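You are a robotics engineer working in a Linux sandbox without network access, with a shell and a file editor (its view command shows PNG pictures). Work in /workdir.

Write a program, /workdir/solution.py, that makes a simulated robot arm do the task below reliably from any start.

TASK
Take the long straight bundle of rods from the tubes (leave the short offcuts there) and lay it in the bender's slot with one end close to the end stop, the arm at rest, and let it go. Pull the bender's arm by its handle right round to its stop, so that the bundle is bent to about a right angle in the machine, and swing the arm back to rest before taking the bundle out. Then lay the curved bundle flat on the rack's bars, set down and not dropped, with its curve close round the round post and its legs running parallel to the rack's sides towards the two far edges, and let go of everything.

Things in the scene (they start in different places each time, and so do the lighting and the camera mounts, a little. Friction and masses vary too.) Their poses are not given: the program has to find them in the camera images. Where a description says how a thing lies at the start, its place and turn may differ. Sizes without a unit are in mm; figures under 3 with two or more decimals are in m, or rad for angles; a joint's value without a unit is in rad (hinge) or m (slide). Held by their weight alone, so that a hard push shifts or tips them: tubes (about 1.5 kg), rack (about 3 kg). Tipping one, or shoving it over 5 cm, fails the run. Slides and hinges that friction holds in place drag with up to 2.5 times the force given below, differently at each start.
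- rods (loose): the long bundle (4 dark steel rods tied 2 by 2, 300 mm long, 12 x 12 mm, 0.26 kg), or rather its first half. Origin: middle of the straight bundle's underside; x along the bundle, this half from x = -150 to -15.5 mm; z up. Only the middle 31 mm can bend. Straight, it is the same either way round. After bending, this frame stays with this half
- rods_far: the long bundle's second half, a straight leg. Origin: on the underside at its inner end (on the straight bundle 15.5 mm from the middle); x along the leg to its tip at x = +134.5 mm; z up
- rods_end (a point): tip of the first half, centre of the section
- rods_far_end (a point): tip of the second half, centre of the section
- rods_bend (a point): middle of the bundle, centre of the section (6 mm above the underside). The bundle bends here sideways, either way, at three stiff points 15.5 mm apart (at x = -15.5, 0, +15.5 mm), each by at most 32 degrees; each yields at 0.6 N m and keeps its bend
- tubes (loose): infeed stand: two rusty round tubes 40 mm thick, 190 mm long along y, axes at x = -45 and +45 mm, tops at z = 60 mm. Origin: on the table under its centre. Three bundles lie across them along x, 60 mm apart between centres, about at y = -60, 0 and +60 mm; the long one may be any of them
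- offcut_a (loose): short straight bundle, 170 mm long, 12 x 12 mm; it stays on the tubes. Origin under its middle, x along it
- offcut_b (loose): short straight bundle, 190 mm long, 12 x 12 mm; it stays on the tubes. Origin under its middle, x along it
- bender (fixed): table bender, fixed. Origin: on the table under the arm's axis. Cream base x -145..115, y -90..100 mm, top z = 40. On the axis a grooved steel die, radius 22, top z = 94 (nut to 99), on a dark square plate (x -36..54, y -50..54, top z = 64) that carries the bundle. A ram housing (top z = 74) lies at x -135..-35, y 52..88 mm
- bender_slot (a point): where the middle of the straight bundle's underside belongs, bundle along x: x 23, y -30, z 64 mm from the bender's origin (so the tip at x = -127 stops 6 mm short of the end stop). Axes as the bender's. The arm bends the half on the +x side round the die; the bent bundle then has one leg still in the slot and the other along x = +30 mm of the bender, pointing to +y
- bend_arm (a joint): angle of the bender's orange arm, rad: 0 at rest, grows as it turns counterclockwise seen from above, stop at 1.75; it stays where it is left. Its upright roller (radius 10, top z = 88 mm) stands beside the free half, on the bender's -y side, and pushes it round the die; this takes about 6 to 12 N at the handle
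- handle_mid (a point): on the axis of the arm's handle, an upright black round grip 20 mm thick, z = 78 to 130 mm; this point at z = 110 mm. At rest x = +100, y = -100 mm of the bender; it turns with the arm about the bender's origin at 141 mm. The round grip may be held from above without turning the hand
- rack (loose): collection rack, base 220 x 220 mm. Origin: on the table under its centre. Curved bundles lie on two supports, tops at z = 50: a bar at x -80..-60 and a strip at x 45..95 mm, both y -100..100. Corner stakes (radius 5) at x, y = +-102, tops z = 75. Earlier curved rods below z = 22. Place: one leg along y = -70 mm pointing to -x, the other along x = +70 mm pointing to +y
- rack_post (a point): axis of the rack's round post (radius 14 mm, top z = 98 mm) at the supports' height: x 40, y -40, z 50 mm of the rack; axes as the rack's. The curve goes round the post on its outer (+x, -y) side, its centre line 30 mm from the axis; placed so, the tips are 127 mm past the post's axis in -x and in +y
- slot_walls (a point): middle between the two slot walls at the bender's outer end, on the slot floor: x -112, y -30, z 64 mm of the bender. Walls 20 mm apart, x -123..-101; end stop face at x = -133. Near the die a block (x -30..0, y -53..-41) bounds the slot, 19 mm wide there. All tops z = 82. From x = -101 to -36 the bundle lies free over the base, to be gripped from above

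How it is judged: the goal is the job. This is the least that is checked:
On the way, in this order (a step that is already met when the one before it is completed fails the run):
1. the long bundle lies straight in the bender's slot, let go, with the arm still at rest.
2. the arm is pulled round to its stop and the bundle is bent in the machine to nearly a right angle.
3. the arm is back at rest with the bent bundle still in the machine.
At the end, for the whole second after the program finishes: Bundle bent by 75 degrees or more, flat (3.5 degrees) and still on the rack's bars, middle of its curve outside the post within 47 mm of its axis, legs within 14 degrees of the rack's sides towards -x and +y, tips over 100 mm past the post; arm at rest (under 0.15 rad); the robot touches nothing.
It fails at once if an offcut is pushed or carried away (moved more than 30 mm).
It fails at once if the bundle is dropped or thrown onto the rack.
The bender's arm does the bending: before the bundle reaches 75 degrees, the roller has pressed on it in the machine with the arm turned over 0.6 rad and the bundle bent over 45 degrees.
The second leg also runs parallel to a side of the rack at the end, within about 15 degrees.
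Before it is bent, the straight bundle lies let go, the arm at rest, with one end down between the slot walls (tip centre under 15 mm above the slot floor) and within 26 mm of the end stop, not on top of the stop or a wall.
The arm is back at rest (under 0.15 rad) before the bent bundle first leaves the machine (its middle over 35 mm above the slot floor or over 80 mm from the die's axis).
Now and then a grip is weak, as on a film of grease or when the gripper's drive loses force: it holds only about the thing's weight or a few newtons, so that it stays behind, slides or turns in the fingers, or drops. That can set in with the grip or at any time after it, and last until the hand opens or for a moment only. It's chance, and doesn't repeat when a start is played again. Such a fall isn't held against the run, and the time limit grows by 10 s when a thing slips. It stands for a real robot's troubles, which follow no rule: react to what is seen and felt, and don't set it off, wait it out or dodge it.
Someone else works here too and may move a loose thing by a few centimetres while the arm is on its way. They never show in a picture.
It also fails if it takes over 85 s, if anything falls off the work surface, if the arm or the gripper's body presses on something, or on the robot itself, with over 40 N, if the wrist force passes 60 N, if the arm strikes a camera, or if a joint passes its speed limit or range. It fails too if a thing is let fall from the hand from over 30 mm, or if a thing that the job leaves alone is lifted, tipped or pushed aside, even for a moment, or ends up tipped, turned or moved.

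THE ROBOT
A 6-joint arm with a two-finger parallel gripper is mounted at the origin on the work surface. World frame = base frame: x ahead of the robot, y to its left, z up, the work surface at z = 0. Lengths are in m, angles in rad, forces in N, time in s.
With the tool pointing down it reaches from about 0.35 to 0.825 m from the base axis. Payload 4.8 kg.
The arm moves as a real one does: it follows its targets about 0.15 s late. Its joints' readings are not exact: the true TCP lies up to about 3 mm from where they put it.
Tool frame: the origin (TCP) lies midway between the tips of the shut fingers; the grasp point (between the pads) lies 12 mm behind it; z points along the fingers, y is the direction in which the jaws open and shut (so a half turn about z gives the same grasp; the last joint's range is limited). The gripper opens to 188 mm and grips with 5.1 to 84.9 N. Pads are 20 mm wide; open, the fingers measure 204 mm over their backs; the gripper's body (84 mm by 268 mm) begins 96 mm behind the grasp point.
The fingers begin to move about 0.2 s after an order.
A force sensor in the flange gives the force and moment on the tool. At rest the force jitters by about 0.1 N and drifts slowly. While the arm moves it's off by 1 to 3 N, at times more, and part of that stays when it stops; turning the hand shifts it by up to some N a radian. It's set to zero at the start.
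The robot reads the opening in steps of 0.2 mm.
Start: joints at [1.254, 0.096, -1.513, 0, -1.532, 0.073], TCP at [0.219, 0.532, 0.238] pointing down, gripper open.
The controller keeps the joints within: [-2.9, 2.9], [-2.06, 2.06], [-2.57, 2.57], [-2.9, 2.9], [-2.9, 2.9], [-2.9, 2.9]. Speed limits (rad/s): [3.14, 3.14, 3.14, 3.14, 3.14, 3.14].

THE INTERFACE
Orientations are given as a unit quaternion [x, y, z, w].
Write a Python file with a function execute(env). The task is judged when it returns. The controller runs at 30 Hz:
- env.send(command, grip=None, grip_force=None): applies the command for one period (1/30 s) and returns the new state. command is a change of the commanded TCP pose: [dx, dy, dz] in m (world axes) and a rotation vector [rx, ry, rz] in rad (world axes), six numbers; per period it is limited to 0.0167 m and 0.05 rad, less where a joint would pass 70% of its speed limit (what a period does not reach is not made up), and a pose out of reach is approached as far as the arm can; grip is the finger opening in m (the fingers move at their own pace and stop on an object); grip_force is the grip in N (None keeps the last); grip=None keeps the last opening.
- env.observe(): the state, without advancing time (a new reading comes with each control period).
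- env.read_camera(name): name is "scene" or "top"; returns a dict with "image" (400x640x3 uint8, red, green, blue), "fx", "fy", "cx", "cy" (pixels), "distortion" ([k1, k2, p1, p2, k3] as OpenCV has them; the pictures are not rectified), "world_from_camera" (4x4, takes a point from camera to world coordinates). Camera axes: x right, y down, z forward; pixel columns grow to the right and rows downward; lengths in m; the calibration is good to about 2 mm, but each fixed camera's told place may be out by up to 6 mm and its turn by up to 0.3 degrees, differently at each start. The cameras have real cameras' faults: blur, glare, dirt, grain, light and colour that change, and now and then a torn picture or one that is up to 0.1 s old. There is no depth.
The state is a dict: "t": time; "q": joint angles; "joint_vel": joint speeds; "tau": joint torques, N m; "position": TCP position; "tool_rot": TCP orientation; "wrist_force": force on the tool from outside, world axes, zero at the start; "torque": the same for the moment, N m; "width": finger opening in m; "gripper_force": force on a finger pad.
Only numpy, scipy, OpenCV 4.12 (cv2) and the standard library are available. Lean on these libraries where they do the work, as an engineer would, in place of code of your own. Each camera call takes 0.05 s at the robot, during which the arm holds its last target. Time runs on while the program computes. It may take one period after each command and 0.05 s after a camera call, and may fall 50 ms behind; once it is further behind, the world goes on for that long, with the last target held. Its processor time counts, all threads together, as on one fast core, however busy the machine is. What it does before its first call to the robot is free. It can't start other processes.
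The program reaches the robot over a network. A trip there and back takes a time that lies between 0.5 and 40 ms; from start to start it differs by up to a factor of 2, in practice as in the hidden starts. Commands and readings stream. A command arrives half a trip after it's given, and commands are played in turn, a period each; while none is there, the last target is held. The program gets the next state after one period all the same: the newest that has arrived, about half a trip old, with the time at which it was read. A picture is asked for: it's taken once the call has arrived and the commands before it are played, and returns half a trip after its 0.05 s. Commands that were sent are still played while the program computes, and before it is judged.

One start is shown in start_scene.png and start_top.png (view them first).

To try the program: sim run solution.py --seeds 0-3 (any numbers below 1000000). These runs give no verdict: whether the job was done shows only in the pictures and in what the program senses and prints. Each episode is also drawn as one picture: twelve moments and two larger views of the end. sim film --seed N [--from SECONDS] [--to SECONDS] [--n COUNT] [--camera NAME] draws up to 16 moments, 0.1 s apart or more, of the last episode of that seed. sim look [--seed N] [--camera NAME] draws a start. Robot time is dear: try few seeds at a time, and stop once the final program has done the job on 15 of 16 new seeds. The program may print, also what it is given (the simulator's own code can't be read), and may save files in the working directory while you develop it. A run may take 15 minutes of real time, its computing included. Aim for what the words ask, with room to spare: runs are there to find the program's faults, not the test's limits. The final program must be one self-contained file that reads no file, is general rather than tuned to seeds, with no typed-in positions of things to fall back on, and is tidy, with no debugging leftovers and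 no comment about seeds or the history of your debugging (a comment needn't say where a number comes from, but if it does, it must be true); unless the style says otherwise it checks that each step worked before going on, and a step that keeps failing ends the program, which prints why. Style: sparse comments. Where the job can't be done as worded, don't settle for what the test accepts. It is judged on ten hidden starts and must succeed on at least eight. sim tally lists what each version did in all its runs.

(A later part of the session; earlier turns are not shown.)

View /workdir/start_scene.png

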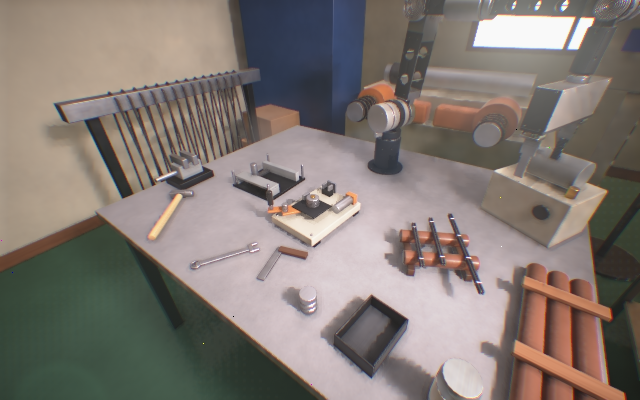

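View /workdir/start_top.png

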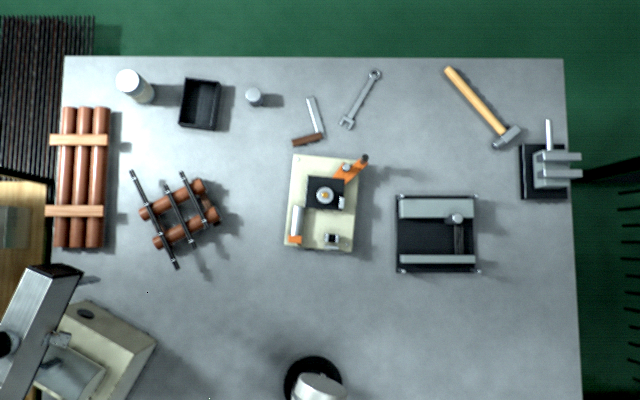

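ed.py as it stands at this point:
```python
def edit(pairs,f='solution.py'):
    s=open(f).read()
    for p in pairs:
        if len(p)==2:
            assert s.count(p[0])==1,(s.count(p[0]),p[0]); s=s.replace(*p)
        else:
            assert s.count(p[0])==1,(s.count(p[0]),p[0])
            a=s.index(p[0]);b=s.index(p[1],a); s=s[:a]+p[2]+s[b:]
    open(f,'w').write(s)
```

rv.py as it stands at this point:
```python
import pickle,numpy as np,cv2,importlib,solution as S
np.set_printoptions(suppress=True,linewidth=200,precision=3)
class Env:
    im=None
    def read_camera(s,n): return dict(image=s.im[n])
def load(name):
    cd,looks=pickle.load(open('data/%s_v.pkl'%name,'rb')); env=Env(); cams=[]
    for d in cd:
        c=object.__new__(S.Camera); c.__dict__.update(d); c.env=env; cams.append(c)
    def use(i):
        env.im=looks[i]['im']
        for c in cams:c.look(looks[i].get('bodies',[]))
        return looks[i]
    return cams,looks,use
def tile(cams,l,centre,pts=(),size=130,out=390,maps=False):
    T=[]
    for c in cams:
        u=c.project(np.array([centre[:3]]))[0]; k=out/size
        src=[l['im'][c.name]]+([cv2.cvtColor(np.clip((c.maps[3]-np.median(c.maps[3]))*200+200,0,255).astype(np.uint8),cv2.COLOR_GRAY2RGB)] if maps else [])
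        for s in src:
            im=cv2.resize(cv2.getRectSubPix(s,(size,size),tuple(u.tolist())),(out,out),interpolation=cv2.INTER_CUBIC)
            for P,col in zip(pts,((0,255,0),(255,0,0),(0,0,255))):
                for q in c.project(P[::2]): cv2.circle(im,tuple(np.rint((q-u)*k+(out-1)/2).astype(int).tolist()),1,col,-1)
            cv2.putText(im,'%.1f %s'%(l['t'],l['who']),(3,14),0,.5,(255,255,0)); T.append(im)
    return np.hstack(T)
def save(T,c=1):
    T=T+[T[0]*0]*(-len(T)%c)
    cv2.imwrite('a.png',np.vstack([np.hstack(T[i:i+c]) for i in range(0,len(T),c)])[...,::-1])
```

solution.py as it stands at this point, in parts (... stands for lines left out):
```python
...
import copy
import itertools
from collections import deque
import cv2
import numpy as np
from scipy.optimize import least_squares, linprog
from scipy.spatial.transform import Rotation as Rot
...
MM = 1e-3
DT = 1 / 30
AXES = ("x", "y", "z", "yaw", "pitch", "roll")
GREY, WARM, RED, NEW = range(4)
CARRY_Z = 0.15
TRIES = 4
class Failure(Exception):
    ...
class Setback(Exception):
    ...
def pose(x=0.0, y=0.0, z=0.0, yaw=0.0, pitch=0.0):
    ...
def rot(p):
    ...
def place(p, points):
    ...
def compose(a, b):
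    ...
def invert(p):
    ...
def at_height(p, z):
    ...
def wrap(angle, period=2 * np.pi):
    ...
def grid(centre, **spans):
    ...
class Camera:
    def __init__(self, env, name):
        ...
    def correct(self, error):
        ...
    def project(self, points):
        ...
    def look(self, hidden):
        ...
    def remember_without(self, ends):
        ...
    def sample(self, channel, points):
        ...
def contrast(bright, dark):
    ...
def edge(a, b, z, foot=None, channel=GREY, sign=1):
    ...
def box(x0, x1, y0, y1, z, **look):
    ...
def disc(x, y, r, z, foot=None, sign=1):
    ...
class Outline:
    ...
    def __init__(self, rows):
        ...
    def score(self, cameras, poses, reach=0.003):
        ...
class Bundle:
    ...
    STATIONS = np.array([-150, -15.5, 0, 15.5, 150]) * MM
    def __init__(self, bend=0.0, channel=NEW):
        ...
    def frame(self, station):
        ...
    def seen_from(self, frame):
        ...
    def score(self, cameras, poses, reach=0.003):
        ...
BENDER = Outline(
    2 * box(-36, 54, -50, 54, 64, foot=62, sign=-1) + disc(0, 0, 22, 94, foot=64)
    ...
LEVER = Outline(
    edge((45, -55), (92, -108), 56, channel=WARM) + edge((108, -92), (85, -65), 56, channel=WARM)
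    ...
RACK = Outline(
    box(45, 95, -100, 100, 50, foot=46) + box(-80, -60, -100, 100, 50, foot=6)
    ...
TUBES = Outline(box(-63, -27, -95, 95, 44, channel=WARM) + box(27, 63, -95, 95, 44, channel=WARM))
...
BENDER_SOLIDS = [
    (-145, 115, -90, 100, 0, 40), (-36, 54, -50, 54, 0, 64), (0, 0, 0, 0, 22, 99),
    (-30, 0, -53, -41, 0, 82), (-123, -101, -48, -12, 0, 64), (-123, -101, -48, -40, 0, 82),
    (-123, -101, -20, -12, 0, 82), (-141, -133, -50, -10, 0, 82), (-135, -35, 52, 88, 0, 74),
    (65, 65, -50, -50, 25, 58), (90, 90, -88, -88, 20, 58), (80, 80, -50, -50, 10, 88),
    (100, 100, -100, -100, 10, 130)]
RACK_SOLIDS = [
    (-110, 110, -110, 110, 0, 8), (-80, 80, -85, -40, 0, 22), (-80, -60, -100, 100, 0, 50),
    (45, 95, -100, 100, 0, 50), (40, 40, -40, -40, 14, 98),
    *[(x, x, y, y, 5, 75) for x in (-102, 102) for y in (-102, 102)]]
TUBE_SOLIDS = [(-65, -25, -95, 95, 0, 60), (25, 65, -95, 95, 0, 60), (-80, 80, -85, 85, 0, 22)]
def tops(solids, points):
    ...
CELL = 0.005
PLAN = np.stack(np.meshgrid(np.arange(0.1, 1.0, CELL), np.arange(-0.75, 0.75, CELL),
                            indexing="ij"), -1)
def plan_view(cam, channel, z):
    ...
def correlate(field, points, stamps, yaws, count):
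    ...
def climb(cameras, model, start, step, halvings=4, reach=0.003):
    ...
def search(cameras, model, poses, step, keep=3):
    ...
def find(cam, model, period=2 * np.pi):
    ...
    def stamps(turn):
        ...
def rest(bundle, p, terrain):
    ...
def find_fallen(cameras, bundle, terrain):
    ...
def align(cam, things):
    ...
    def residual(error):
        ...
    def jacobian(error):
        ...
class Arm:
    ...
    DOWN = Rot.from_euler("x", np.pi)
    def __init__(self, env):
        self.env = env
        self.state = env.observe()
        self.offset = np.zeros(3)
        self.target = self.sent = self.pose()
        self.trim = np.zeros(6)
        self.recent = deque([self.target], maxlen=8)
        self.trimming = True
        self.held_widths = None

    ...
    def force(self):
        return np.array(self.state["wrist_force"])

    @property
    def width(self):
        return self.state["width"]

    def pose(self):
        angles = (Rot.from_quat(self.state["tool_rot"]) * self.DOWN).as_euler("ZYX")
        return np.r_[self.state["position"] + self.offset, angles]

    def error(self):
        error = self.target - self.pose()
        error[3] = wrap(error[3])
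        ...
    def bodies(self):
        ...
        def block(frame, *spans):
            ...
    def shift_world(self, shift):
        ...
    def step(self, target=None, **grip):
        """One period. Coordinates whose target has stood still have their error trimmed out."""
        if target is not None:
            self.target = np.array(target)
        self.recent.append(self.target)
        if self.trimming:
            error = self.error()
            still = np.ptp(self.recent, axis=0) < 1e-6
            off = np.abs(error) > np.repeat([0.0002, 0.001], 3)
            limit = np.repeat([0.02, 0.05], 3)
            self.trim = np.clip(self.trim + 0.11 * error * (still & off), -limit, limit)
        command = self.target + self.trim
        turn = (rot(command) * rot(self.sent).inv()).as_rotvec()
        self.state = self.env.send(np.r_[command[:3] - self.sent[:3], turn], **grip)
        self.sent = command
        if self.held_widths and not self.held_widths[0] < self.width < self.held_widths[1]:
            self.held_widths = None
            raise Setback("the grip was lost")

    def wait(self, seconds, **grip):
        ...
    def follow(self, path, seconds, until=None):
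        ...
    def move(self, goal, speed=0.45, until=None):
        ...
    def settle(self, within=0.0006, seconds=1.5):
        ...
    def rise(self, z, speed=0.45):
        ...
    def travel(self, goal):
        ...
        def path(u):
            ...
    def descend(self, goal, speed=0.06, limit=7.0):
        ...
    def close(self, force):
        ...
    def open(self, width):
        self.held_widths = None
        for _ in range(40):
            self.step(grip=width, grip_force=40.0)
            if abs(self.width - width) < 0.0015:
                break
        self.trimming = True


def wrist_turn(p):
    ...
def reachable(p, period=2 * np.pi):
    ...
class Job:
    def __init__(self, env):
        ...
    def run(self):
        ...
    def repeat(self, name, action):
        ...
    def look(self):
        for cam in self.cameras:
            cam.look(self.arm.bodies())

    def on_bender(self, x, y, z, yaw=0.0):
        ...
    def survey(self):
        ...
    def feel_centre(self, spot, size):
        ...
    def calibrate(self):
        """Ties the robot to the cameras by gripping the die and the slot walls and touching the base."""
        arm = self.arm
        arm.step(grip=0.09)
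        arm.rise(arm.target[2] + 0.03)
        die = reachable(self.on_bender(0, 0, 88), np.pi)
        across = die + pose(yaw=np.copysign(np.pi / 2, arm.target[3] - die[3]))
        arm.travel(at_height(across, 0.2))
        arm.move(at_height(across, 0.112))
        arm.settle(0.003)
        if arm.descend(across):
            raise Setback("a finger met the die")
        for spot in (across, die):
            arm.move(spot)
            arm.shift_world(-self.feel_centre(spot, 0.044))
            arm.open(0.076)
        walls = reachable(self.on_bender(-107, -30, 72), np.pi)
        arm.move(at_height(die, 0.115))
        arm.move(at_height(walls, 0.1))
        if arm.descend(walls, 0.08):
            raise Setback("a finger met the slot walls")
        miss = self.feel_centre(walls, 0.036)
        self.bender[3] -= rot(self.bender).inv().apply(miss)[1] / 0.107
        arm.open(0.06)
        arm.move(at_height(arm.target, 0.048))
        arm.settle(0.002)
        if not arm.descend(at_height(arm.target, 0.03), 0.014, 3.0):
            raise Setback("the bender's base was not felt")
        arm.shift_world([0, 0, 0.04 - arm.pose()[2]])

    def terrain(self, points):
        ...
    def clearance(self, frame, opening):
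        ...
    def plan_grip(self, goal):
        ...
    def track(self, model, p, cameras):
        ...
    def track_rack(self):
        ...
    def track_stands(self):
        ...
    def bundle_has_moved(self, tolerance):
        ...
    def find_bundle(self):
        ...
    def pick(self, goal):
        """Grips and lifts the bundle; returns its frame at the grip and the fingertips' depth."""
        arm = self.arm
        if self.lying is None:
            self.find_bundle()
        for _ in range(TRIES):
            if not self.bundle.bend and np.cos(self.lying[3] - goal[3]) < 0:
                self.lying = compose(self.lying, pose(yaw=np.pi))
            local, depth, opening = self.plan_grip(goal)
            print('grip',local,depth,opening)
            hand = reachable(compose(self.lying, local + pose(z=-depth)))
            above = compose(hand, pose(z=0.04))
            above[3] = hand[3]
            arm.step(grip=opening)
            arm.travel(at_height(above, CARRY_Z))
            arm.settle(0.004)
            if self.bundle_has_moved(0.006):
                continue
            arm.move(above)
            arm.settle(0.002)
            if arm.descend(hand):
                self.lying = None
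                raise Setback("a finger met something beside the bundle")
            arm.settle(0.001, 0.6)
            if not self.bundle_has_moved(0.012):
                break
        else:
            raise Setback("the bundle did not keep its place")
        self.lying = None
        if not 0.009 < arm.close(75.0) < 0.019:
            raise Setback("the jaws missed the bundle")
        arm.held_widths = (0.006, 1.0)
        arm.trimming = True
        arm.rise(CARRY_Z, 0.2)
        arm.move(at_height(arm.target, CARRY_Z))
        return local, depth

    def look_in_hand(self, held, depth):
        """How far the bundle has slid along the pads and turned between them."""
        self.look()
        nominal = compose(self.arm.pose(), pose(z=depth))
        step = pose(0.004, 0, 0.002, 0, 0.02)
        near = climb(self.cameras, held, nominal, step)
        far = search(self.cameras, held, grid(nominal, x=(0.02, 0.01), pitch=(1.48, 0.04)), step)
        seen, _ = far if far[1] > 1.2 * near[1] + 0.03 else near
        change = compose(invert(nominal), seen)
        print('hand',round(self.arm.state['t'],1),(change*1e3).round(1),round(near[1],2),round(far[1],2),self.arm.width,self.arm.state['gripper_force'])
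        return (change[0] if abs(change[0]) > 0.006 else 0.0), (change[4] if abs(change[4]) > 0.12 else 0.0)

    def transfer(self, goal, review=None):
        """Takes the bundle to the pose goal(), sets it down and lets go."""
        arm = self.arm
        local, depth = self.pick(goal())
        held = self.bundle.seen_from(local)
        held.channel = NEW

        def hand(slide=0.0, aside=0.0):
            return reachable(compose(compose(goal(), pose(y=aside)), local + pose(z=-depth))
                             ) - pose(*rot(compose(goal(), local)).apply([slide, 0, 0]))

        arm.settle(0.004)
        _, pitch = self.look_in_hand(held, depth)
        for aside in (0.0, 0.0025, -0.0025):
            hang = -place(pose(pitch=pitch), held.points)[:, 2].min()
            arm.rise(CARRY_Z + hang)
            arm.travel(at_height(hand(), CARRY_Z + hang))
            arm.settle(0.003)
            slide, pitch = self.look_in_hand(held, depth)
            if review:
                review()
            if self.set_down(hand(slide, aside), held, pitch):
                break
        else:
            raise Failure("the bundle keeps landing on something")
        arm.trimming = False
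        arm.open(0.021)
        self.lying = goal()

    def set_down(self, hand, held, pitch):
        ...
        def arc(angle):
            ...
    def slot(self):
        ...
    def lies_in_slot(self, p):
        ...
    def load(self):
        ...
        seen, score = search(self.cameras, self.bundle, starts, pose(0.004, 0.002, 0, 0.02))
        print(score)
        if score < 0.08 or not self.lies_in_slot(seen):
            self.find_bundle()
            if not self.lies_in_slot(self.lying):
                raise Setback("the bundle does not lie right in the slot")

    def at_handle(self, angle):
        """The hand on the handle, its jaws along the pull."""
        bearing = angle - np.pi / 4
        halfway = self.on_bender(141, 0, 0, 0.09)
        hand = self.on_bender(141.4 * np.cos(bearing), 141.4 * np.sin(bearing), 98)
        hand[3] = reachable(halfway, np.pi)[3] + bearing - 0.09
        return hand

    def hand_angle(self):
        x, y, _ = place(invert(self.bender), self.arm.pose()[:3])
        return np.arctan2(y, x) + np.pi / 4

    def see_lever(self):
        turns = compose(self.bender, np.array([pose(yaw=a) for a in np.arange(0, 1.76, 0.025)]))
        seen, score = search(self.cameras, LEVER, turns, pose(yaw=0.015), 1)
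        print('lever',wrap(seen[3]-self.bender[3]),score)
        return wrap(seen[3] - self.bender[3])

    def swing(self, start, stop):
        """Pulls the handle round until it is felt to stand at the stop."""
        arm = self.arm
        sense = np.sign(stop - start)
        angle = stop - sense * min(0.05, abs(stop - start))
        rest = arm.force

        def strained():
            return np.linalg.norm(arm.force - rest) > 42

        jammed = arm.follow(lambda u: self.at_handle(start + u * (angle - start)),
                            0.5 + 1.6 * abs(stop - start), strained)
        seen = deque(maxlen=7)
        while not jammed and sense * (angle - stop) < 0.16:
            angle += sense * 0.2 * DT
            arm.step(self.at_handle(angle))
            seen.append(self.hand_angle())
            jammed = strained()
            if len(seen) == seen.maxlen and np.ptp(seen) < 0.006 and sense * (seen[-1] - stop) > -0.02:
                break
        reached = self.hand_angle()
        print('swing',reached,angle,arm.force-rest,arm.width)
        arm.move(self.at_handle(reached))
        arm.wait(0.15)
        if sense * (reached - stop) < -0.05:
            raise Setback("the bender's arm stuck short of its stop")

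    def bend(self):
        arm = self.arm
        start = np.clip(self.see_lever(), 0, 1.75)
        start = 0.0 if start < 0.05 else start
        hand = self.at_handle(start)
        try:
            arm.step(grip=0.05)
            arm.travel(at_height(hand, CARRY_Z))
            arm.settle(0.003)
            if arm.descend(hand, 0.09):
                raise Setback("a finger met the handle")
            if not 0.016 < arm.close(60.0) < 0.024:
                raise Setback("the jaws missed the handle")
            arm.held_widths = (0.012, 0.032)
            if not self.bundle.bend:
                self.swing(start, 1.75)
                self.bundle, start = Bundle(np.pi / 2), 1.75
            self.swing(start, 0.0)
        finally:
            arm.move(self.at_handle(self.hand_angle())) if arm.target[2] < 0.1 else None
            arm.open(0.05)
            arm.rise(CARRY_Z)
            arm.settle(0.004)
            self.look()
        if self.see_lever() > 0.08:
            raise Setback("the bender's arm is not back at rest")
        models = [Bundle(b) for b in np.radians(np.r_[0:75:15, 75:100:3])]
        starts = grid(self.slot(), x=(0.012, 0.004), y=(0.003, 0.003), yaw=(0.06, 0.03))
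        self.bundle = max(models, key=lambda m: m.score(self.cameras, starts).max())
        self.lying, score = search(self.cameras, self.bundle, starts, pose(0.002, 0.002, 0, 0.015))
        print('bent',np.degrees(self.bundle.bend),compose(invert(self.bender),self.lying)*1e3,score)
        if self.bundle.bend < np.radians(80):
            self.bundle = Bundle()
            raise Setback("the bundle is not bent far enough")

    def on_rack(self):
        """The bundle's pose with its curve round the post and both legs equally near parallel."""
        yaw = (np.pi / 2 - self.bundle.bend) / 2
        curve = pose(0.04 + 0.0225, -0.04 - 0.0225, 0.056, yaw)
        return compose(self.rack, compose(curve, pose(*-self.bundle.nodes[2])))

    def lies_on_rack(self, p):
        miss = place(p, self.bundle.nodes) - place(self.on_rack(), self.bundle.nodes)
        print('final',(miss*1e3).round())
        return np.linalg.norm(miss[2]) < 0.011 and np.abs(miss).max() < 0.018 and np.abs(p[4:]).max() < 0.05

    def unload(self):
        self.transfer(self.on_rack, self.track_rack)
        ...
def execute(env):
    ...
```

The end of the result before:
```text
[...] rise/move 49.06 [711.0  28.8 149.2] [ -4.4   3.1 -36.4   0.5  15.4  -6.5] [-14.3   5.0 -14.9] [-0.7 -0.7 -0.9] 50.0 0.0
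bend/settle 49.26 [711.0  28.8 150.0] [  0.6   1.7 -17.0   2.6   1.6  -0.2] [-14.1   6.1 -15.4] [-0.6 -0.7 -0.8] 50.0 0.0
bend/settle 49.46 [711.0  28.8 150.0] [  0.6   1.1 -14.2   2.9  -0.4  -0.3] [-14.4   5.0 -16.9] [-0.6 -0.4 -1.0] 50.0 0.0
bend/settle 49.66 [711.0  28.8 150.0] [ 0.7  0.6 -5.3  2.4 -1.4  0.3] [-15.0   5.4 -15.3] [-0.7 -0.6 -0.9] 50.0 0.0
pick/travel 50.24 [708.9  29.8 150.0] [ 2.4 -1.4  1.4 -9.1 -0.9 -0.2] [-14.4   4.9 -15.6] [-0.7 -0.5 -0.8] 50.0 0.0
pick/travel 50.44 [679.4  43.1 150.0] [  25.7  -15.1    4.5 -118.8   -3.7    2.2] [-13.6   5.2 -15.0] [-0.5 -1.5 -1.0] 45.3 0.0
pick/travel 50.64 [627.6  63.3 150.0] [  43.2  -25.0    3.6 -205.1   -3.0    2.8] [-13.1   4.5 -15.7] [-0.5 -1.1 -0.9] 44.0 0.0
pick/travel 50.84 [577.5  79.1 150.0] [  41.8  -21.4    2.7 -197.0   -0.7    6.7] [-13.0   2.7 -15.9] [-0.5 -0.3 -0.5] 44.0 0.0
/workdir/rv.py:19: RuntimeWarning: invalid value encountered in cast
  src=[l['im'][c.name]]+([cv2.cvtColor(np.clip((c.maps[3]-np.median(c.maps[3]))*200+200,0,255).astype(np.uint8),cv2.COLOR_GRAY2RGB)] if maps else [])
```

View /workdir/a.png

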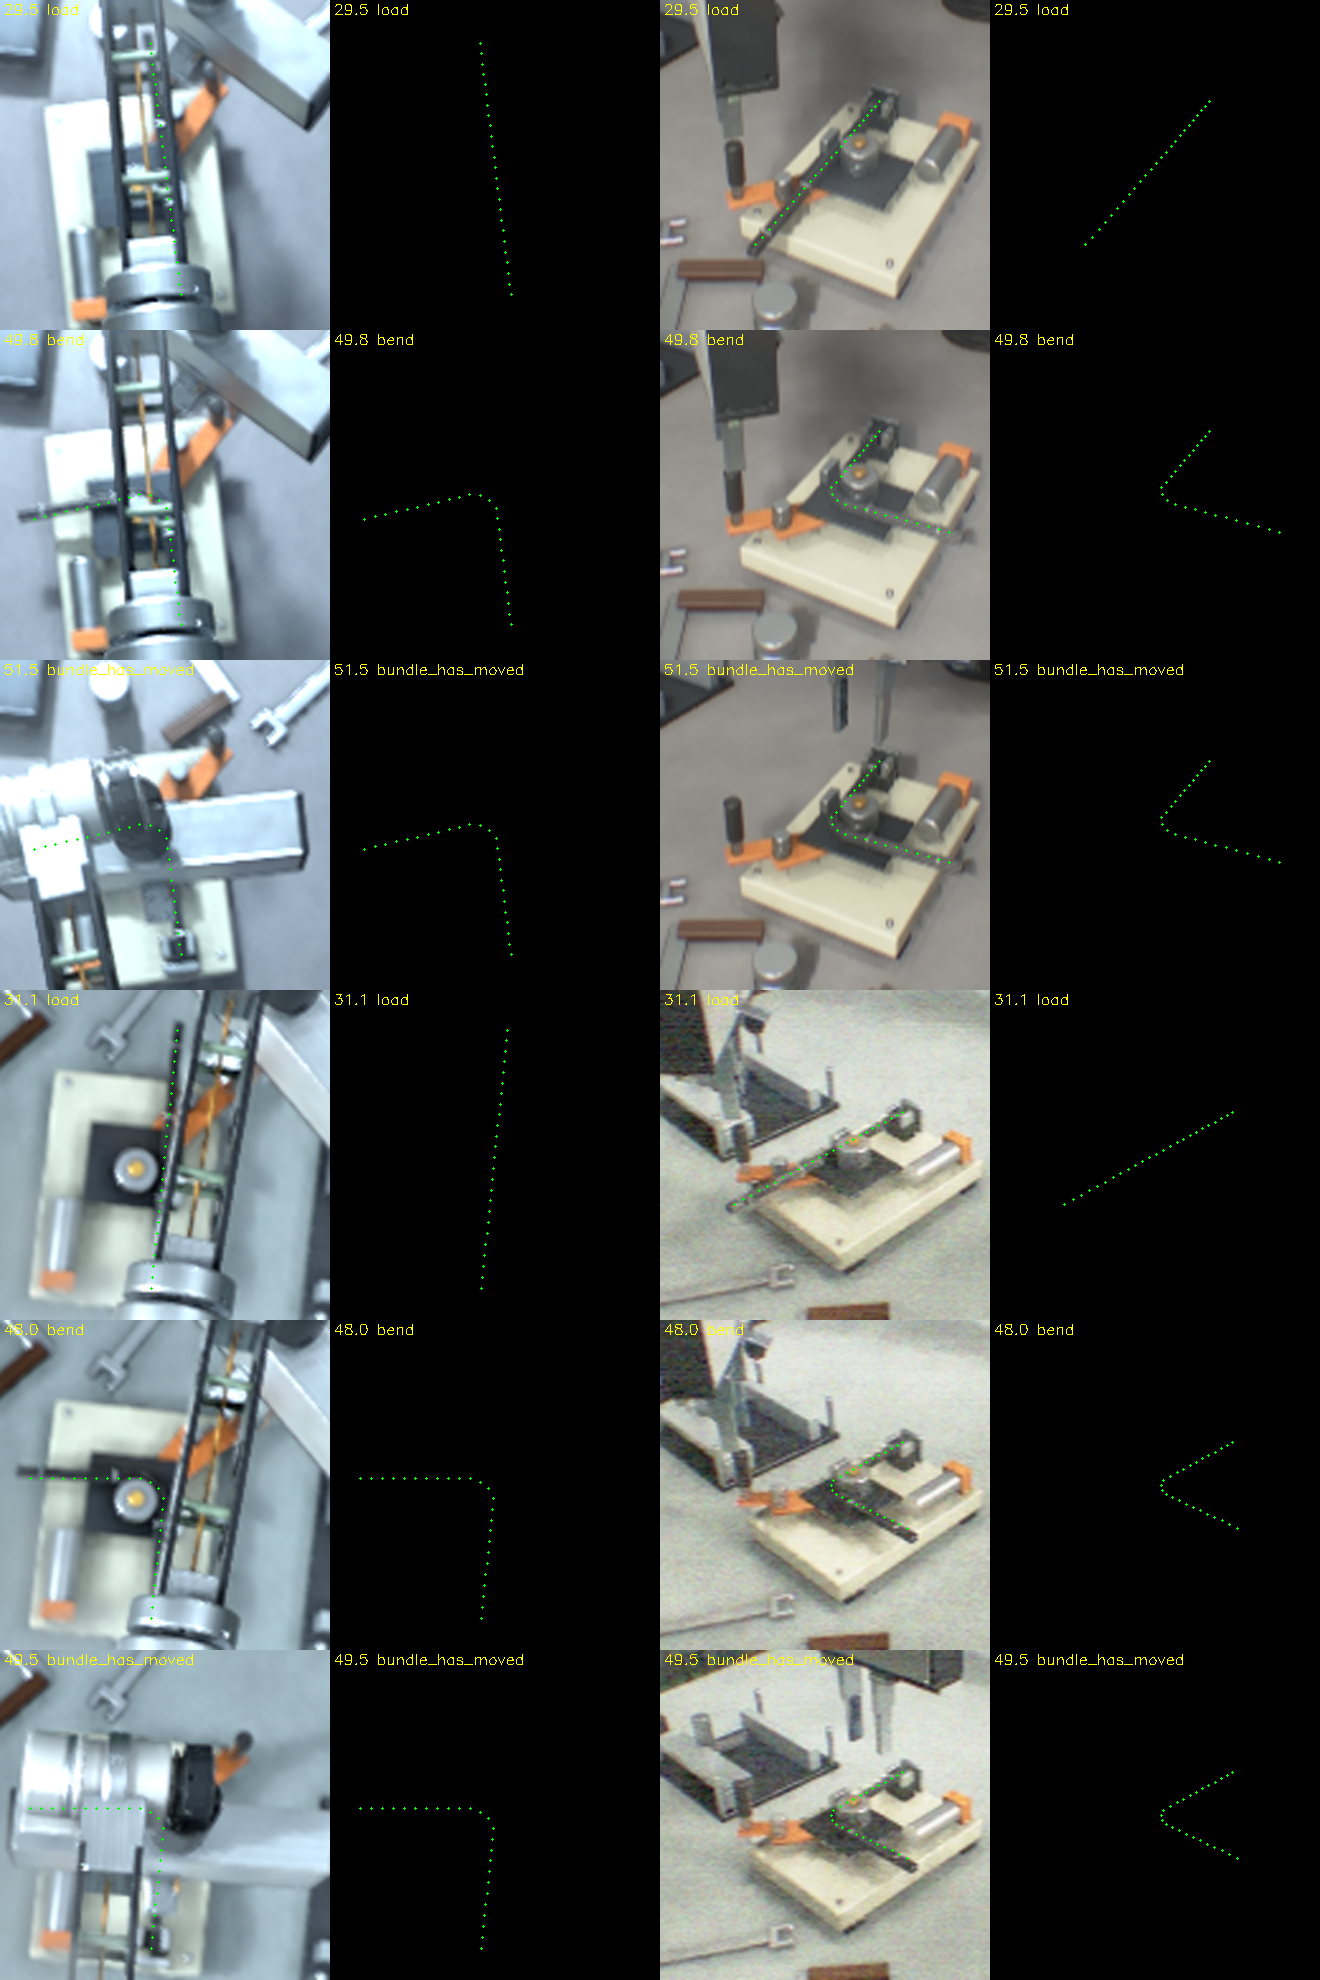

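```bash
cd /workdir; python3 - <<'E'
from ed import edit
edit([
("            cam.look(self.arm.bodies())\n","            cam.look(self.arm.bodies())\n            self.arm.refresh()\n"),
("    def pose(self):\n","    def refresh(self):\n        self.state = self.env.observe()\n\n    def pose(self):\n"),
('''        for _ in range(40):
            self.step(grip=width, grip_force=40.0)
            if abs(self.width - width) < 0.0015:
                break
''','''        for _ in range(40):
            self.step(grip=width)
            if self.width > min(width - 0.0015, before + 0.015):
                break
'''),
("        self.held_widths = None\n        for _ in range(40)","        self.held_widths, before = None, self.width\n        for _ in range(40)"),
("            arm.settle(0.004)\n            if self.bundle_has_moved(0.006):\n                continue\n",
 "            exposed = np.linalg.norm(self.lying[:2] - self.tubes[:2]) < 0.15\n            arm.settle(0.005)\n            if exposed and self.bundle_has_moved(0.006):\n                continue\n"),
("            if not self.bundle_has_moved(0.012):","            if not (exposed and self.bundle_has_moved(0.012)):"),
("    def look_in_hand(","    def transfer(",'''    def look_in_hand(self, held, depth):
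        """How far the bundle has slid along the pads and turned between them."""
        self.arm.settle(0.004)
        self.look()
        nominal = compose(self.arm.pose(), pose(z=depth))
        close = grid(nominal, x=(0.003, 0.003), z=(0.006, 0.003), pitch=(0.06, 0.02))
        anywhere = grid(nominal, x=(0.02, 0.01), pitch=(1.48, 0.04))
        seen, score = search(self.cameras, held, anywhere, pose(0.004, 0, 0.002, 0, 0.02))
        change = compose(invert(nominal), seen)
        print('hand',round(self.arm.state['t'],1),(change*1e3).round(1),round(score,2),round(held.score(self.cameras, close).max(),2),self.arm.width,self.arm.state['gripper_force'])
        if score < 1.1 * held.score(self.cameras, close).max() + 0.03:
            return 0.0, 0.0
        return change[0], change[4]

'''),
("        arm.settle(0.004)\n        _, pitch","        _, pitch"),
("            arm.settle(0.003)\n            slide, pitch","            slide, pitch"),
("    def load(","    def at_handle(",'''    def view_bender(self):
        """Looks with the arm swung aside, so that the top camera sees the whole bender."""
        self.arm.travel(pose(*self.on_bender(50, -220, 0)[:2], CARRY_Z, self.at_handle(0.0)[3]))
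        self.arm.wait(0.2)
        self.look()

    def load(self):
        self.transfer(self.slot)
        self.view_bender()
        self.bundle = Bundle()
        starts = grid(self.slot(), x=(0.04, 0.008), y=(0.012, 0.004), yaw=(0.08, 0.04))
        seen, score = search(self.cameras[:1], self.bundle, starts, pose(0.004, 0.002, 0, 0.02))
        print(score)
        if score < 0.12 or not self.lies_in_slot(seen):
            self.find_bundle()
            if not self.lies_in_slot(self.lying):
                raise Setback("the bundle does not lie right in the slot")

'''),
("    def see_lever(","    def on_rack(",'''    def see_lever(self):
        turns = compose(self.bender, np.array([pose(yaw=a) for a in np.arange(0, 1.76, 0.025)]))
        seen, score = search(self.cameras[:1], LEVER, turns, pose(yaw=0.015), 1)
        print('lever',wrap(seen[3]-self.bender[3]),score)
        angle = wrap(seen[3] - self.bender[3])
        return min(angle, LEVER_STOP) if angle > 0.06 else 0.0

    def swing(self, start, stop, free):
        """Pulls the handle round until it is felt to stand at the stop; free is the force
        reading without contact."""
        arm = self.arm
        sense = np.sign(stop - start)
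        angle = stop - sense * min(0.04, abs(stop - start))

        def towards(a):
            yielded = np.clip(arm.target[2] + 1e-5 * (arm.force - free)[2], 0.09, 0.106)
            return at_height(self.at_handle(a), yielded)

        def strained():
            return np.linalg.norm(arm.force - free) > 42

        jammed = arm.follow(lambda u: towards(start + u * (angle - start)),
                            0.5 + 1.3 * abs(stop - start), strained)
        seen = deque(maxlen=6)
        while not jammed and sense * (angle - stop) < 0.16:
            angle += sense * 0.2 * DT
            arm.step(towards(angle))
            seen.append(self.hand_angle())
            jammed = strained()
            if len(seen) == seen.maxlen and np.ptp(seen) < 0.008 and sense * (seen[-1] - stop) > -0.025:
                break
        reached = self.hand_angle()
        print('swing',reached,angle,arm.force-free,arm.width)
        if sense * (reached - stop) < -0.04:
            raise Setback("the bender's arm stuck short of its stop")

    def bend(self):
        arm = self.arm
        start = self.see_lever()
        hand = self.at_handle(start)
        arm.step(grip=0.05)
        arm.travel(at_height(hand, CARRY_Z))
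        arm.settle(0.003)
        try:
            if arm.descend(hand, 0.09):
                raise Setback("a finger met the handle")
            free = arm.force
            if not 0.016 < arm.close(60.0) < 0.024:
                raise Setback("the jaws missed the handle")
            arm.held_widths = (0.012, 0.032)
            if not self.bundle.bend:
                self.swing(start, LEVER_STOP, free)
                self.bundle, start = Bundle(np.pi / 2), LEVER_STOP
            self.swing(start, 0.0, free)
        finally:
            arm.held_widths = None
            arm.move(at_height(self.at_handle(self.hand_angle()), arm.target[2]))
            arm.open(0.05)
            self.view_bender()
        if self.see_lever():
            raise Setback("the bender's arm is not back at rest")
        self.measure_bend()
        if self.bundle.bend < np.radians(82):
            self.bundle = Bundle()
            raise Setback("the bundle is not bent far enough")

    def measure_bend(self):
        top = self.cameras[:1]
        starts = grid(self.slot(), x=(0.012, 0.004), y=(0.003, 0.003), yaw=(0.06, 0.03))
        shapes = [Bundle(b) for b in np.radians(np.r_[0:72:6, 72:97:2])]
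        shapes.sort(key=lambda shape: -shape.score(top, starts).max())
        fits = [(*search(top, shape, starts, pose(0.002, 0.002, 0, 0.015), 1), shape) for shape in shapes[:3]]
        self.lying, score, self.bundle = max(fits, key=lambda f: f[1])
        print('bent',np.degrees(self.bundle.bend),compose(invert(self.bender),self.lying)*1e3,score)

'''),
("TRIES = 4\n","LEVER_STOP = 1.75\nTRIES = 4\n"),
])
edit([("np.clip((c.maps[3]-np.median(c.maps[3]))*200+200,0,255)","np.nan_to_num(np.clip((c.maps[3]-np.nanmedian(c.maps[3]))*200+200,0,255),nan=255)")],'rv.py')
E
sim run dev.py --seeds 2-5
```

```text
seed 2: ran (54.51 s, 1.35 s of it while the program computed)
  peaks (forces smoothed over 0.04 s; joint_speed as a share of its limit): {'wrist_N': 31.55, 'joint_speed': 0.43}; upsets: ['rack was moved 19 mm at 28.2 s']
  printed:
    grip [0.01 0.   0.   0.   0.   0.  ] 0.003999999999999991 0.044
    track 16.9 [2.   0.25 0.   2.5  0.   0.  ] 0.2997714 0.2945583
    track 19.0 [ 2.  -0.5  0.   5.   0.   0. ] 0.25539958 0.2532005
    hand 21.3 [  2.6  -0.   -1.7   0.  -35.    0. ] 0.34 0.33 0.011122 74.99842196702957
    hand 23.5 [-2.5  0.  -0.3 -0.  -2.5 -0. ] 0.12 0.12 0.011122 74.99834105372429
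    down True [ 0.082  0.3   -0.301  1.451 -0.031  0.522]
    0.7266003
    slot -130.99812500390624 -29.450003124996098 69.99999999999997
    lever 0.02499999999999991 0.5933881332648212
    swing 1.7478162255996925 1.8299999999999987 [24.539  4.272 -6.798] 0.019256
    swing 0.0007646894792472381 -0.053333333333333344 [12.198 11.795 -3.429] 0.019256
    lever -0.020624999999999893 0.7010520063340664
    bent 94.0 [ 29.008 -27.92   70.     28.125   0.      0.   ] 0.6796529
    grip [-0.08  0.    0.    0.    0.    0.  ] 0.012 0.044
    hand 45.5 [-6.6 -0.  -2.1 -0.  42.5  0. ] 0.3 0.27 0.011453999999999999 74.92146134376526
    hand 47.3 [-2.6 -0.  -2.1 -0.  25.   0. ] 0.4 0.4 0.011453999999999999 74.92125749588013
    stand [17.557 -4.537  0.     3.125  0.     0.   ] 0.3408434174138709 [0.052]
    down True [ 0.812  0.037 -0.249  3.416 -1.491 -0.131]
    0.39125738
    final [[1. 8. 0.]
     [1. 7. 0.]
     [1. 7. 0.]
     [1. 7. 0.]
     [2. 7. 0.]]
    DONE
    r4966 offset [8.059 0.9   2.292] t 52.8583
seed 3: ran (36.67 s, 1.05 s of it while the program computed)
  peaks (forces smoothed over 0.04 s; joint_speed as a share of its limit): {'wrist_N': 21.78, 'joint_speed': 0.43}; upsets: ['rack was moved 25 mm at 4.6 s']
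  printed:
    grip [0.01 0.   0.   0.   0.   0.  ] 0.004000000000000005 0.044
    track 17.7 [ 0.497 -0.507  0.    -7.5    0.     0.   ] 0.36051738 0.35487312
    track 19.7 [ 2.5   -1.249  0.     5.     0.     0.   ] 0.27952617 0.27243456
    hand 22.1 [  8.1   0.   -3.1   0.  -35.   -0. ] 0.29 0.28 0.011122 75.03682584710805
    hand 24.7 [ 19.    0.   -0.2  -0.  -10.    0. ] 0.16 0.09 0.011122 75.0366707585105
    early 0.027550932702206488
    hand 28.5 [17.   0.  -1.   0.   2.5 -0. ] 0.16 0.11 0.011122 75.02864568655284
    early 0.027589768426821287
    hand 32.4 [ 23.5   0.    0.3  -0.  -32.5  -0. ] 0.15 0.09 0.011122 75.02460072149788
    early 0.02700897695658605
    FAIL the bundle keeps landing on something
    r7995 offset [ 2.075 -3.943  2.261] t 35.175
seed 4: ran (58.53 s, 1.35 s of it while the program computed)
  peaks (forces smoothed over 0.04 s; joint_speed as a share of its limit): {'wrist_N': 32.49, 'joint_speed': 0.43}
  printed:
    grip [0.01 0.   0.   0.   0.   0.  ] 0.004000000000000005 0.044
    track 17.0 [11.   0.5  0.   2.5  0.   0. ] 0.25043362 0.24046563
    track 19.2 [9.5  0.01 0.   7.5  0.   0.  ] 0.23679014 0.22275947
    hand 21.6 [ 1.   0.  -3.   0.  27.5 -0. ] 0.37 0.36 0.011122 74.99814927577972
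    hand 23.3 [ 4.  -0.  -3.5 -0.  -7.5  0. ] 0.24 0.24 0.011122 74.9980491399765
    down True [ 0.056  0.126 -0.056  0.165  0.486 -0.433]
    0.7092306
    slot -129.99687500911455 -30.200006249989606 70.0
    lever 0.003750000000000142 0.5462219514723482
    swing 1.7478686290148393 1.8499999999999985 [14.61  -1.019 -4.792] 0.019256
    swing 0.00044659057683449355 -0.06000000000000001 [13.113  9.159 -9.15 ] 0.019256
    lever -0.028125000000000178 0.6573274149880584
    bent 94.0 [ 24.504 -30.204  70.     -5.625   0.      0.   ] 0.6230114
    grip [-0.075  0.     0.     0.     0.     0.   ] 0.012 0.044
    hand 47.0 [  1.3   0.   -6.4  -0.  225.    0. ] 0.34 0.11 0.011453999999999999 74.99524712562561
    hand 50.0 [  3.2   0.   -4.1  -0.  190.    0. ] 0.32 0.13 0.011453999999999999 74.9957799911499
    stand [-0.    -1.875  0.     0.     0.     0.   ] 0.3210637610622157 [0.319]
    early 0.020607175181723503
    down True [-0.068 -0.487  1.649  5.953  1.014  0.082]
    0.39577347
    final [[-2.  5.  0.]
     [-2.  5.  0.]
     [-2.  5.  0.]
     [-2.  5.  0.]
     [-1.  5.  0.]]
    DONE
    r4592 offset [-2.473 -0.222  2.271] t 56.8667
seed 5: ran (77.21 s, 2.61 s of it while the program computed)
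  peaks (forces smoothed over 0.04 s; joint_speed as a share of its limit): {'wrist_N': 25.74, 'joint_speed': 0.52}
  printed:
    grip [0.01 0.   0.   0.   0.   0.  ] 0.004000000000000005 0.044
    track 16.9 [2.434 1.969 0.    2.5   0.    0.   ] 0.32448927 0.3235957
    track 19.3 [ 1.84   0.983  0.    -5.     0.     0.   ] 0.219637 0.21309951
    hand 21.6 [ 5.5  0.   1.8 -0.  -5.   0. ] 0.31 0.29 0.011122 75.3066912656066
    hand 23.6 [  8.    0.   -4.   -0.  -17.5   0. ] 0.15 0.13 0.011122 75.3067739438304
    down True [ 0.043 -0.22  -0.503 -0.966  0.395 -0.349]
    0.5322581
    slot -120.49686875912762 -31.197506260406236 70.0
    lever -0.013125000000000053 0.5538731124894373
    swing 1.7482898366683957 1.8233333333333321 [14.733  7.934 -3.493] 0.019256
    swing 0.0008612771203168057 -0.06000000000000001 [ 9.695  7.605 -3.077] 0.019256
    lever -0.024375000000000036 0.6643388918761549
    bent 94.0 [ 27.511 -28.211  70.     20.625   0.      0.   ] 0.5545255
    grip [-0.08  0.    0.    0.    0.    0.  ] 0.012 0.044
    hand 46.0 [-7.1  0.  -1.8 -0.  52.5  0. ] 0.28 0.28 0.011453999999999999 74.87614274024963
    hand 47.9 [ 1.1  0.  -1.  -0.   5.  -0. ] 0.41 0.4 0.011453999999999999 74.8765504360199
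    stand [-0.748  0.134  0.     6.25   0.     0.   ] 0.3159160419939983 [0.311]
    down True [ 0.43   0.632 -0.333 -0.379 -1.281  1.449]
    0.28459245
    final [[ -8.   5.   0.]
     [-10. -10.   0.]
     [-10. -12.   0.]
     [ -8. -13.   0.]
     [  7. -14.   0.]]
    stand [-0.004  0.75   0.    11.25   0.     0.   ] 0.43429051336652197 [0.43]
    stand [0. 0. 0. 0. 0. 0.] 0.5824612793148845 [0.582]
    found [ 0.469  0.318  0.056 -0.159  0.     0.   ] 0.2709818
    final [[ -9.  -1.   0.]
     [-10.  -7.   0.]
     [ -9.  -8.   0.]
     [ -9.  -8.   0.]
     [ -3.  -9.   0.]]
    54.5 s, laying the bundle on the rack: the bundle does not lie right on the rack
    grip [-0.05  0.    0.    0.    0.    0.  ] 0.012 0.044
    59.2 s, laying the bundle on the rack: the grip was lost
    stand [-0.299  0.996  0.     9.375  0.     0.   ] 0.4375292492950128 [0.433]
    stand [0. 0. 0. 0. 0. 0.] 0.5830031760124257 [0.583]
    found [ 0.469  0.315  0.056 -0.202  0.     0.   ] 0.28160828
    grip [-0.05  0.    0.    0.    0.    0.  ] 0.012 0.044
    hand 67.6 [-7.7 -0.  -7.6 -0.  67.5  0. ] 0.34 0.33 0.011453999999999999 74.50747739454303
    hand 68.4 [ 1.3  0.  -2.3 -0.  50.  -0. ] 0.26 0.26 0.011453999999999999 74.50713969214681
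    stand [-0.     0.375  0.     3.125  0.     0.   ] 0.3312543044308622 [0.33]
    down True [ 1.086  0.472 -0.741  0.946 -1.955  1.201]
    0.2727003
    final [[  4.  -0.   0.]
     [  2. -11.   0.]
     [  3. -12.   0.]
     [  4. -13.   0.]
     [ 14. -14.   0.]]
    stand [-0.366  0.748  0.     6.25   0.     0.   ] 0.4374005520617739 [0.434]
    stand [0. 0. 0. 0. 0. 0.] 0.5829463088448392 [0.583]
    found [ 0.479  0.319  0.056 -0.12   0.     0.   ] 0.28057808
    final [[ 1. -6.  0.]
     [ 0. -6.  0.]
     [ 0. -6.  0.]
     [ 1. -7.  0.]
     [ 1. -7.  0.]]
    DONE
    r3490 offset [ 0.616 -0.369  2.257] t 75.1167
seed 2 drawn, picture: /workdir/pics/film_22_2.png
seed 3 drawn, picture: /workdir/pics/film_22_3.png
seed 4 drawn, picture: /workdir/pics/film_22_4.png
seed 5 drawn, picture: /workdir/pics/film_22_5.png
4 run
```

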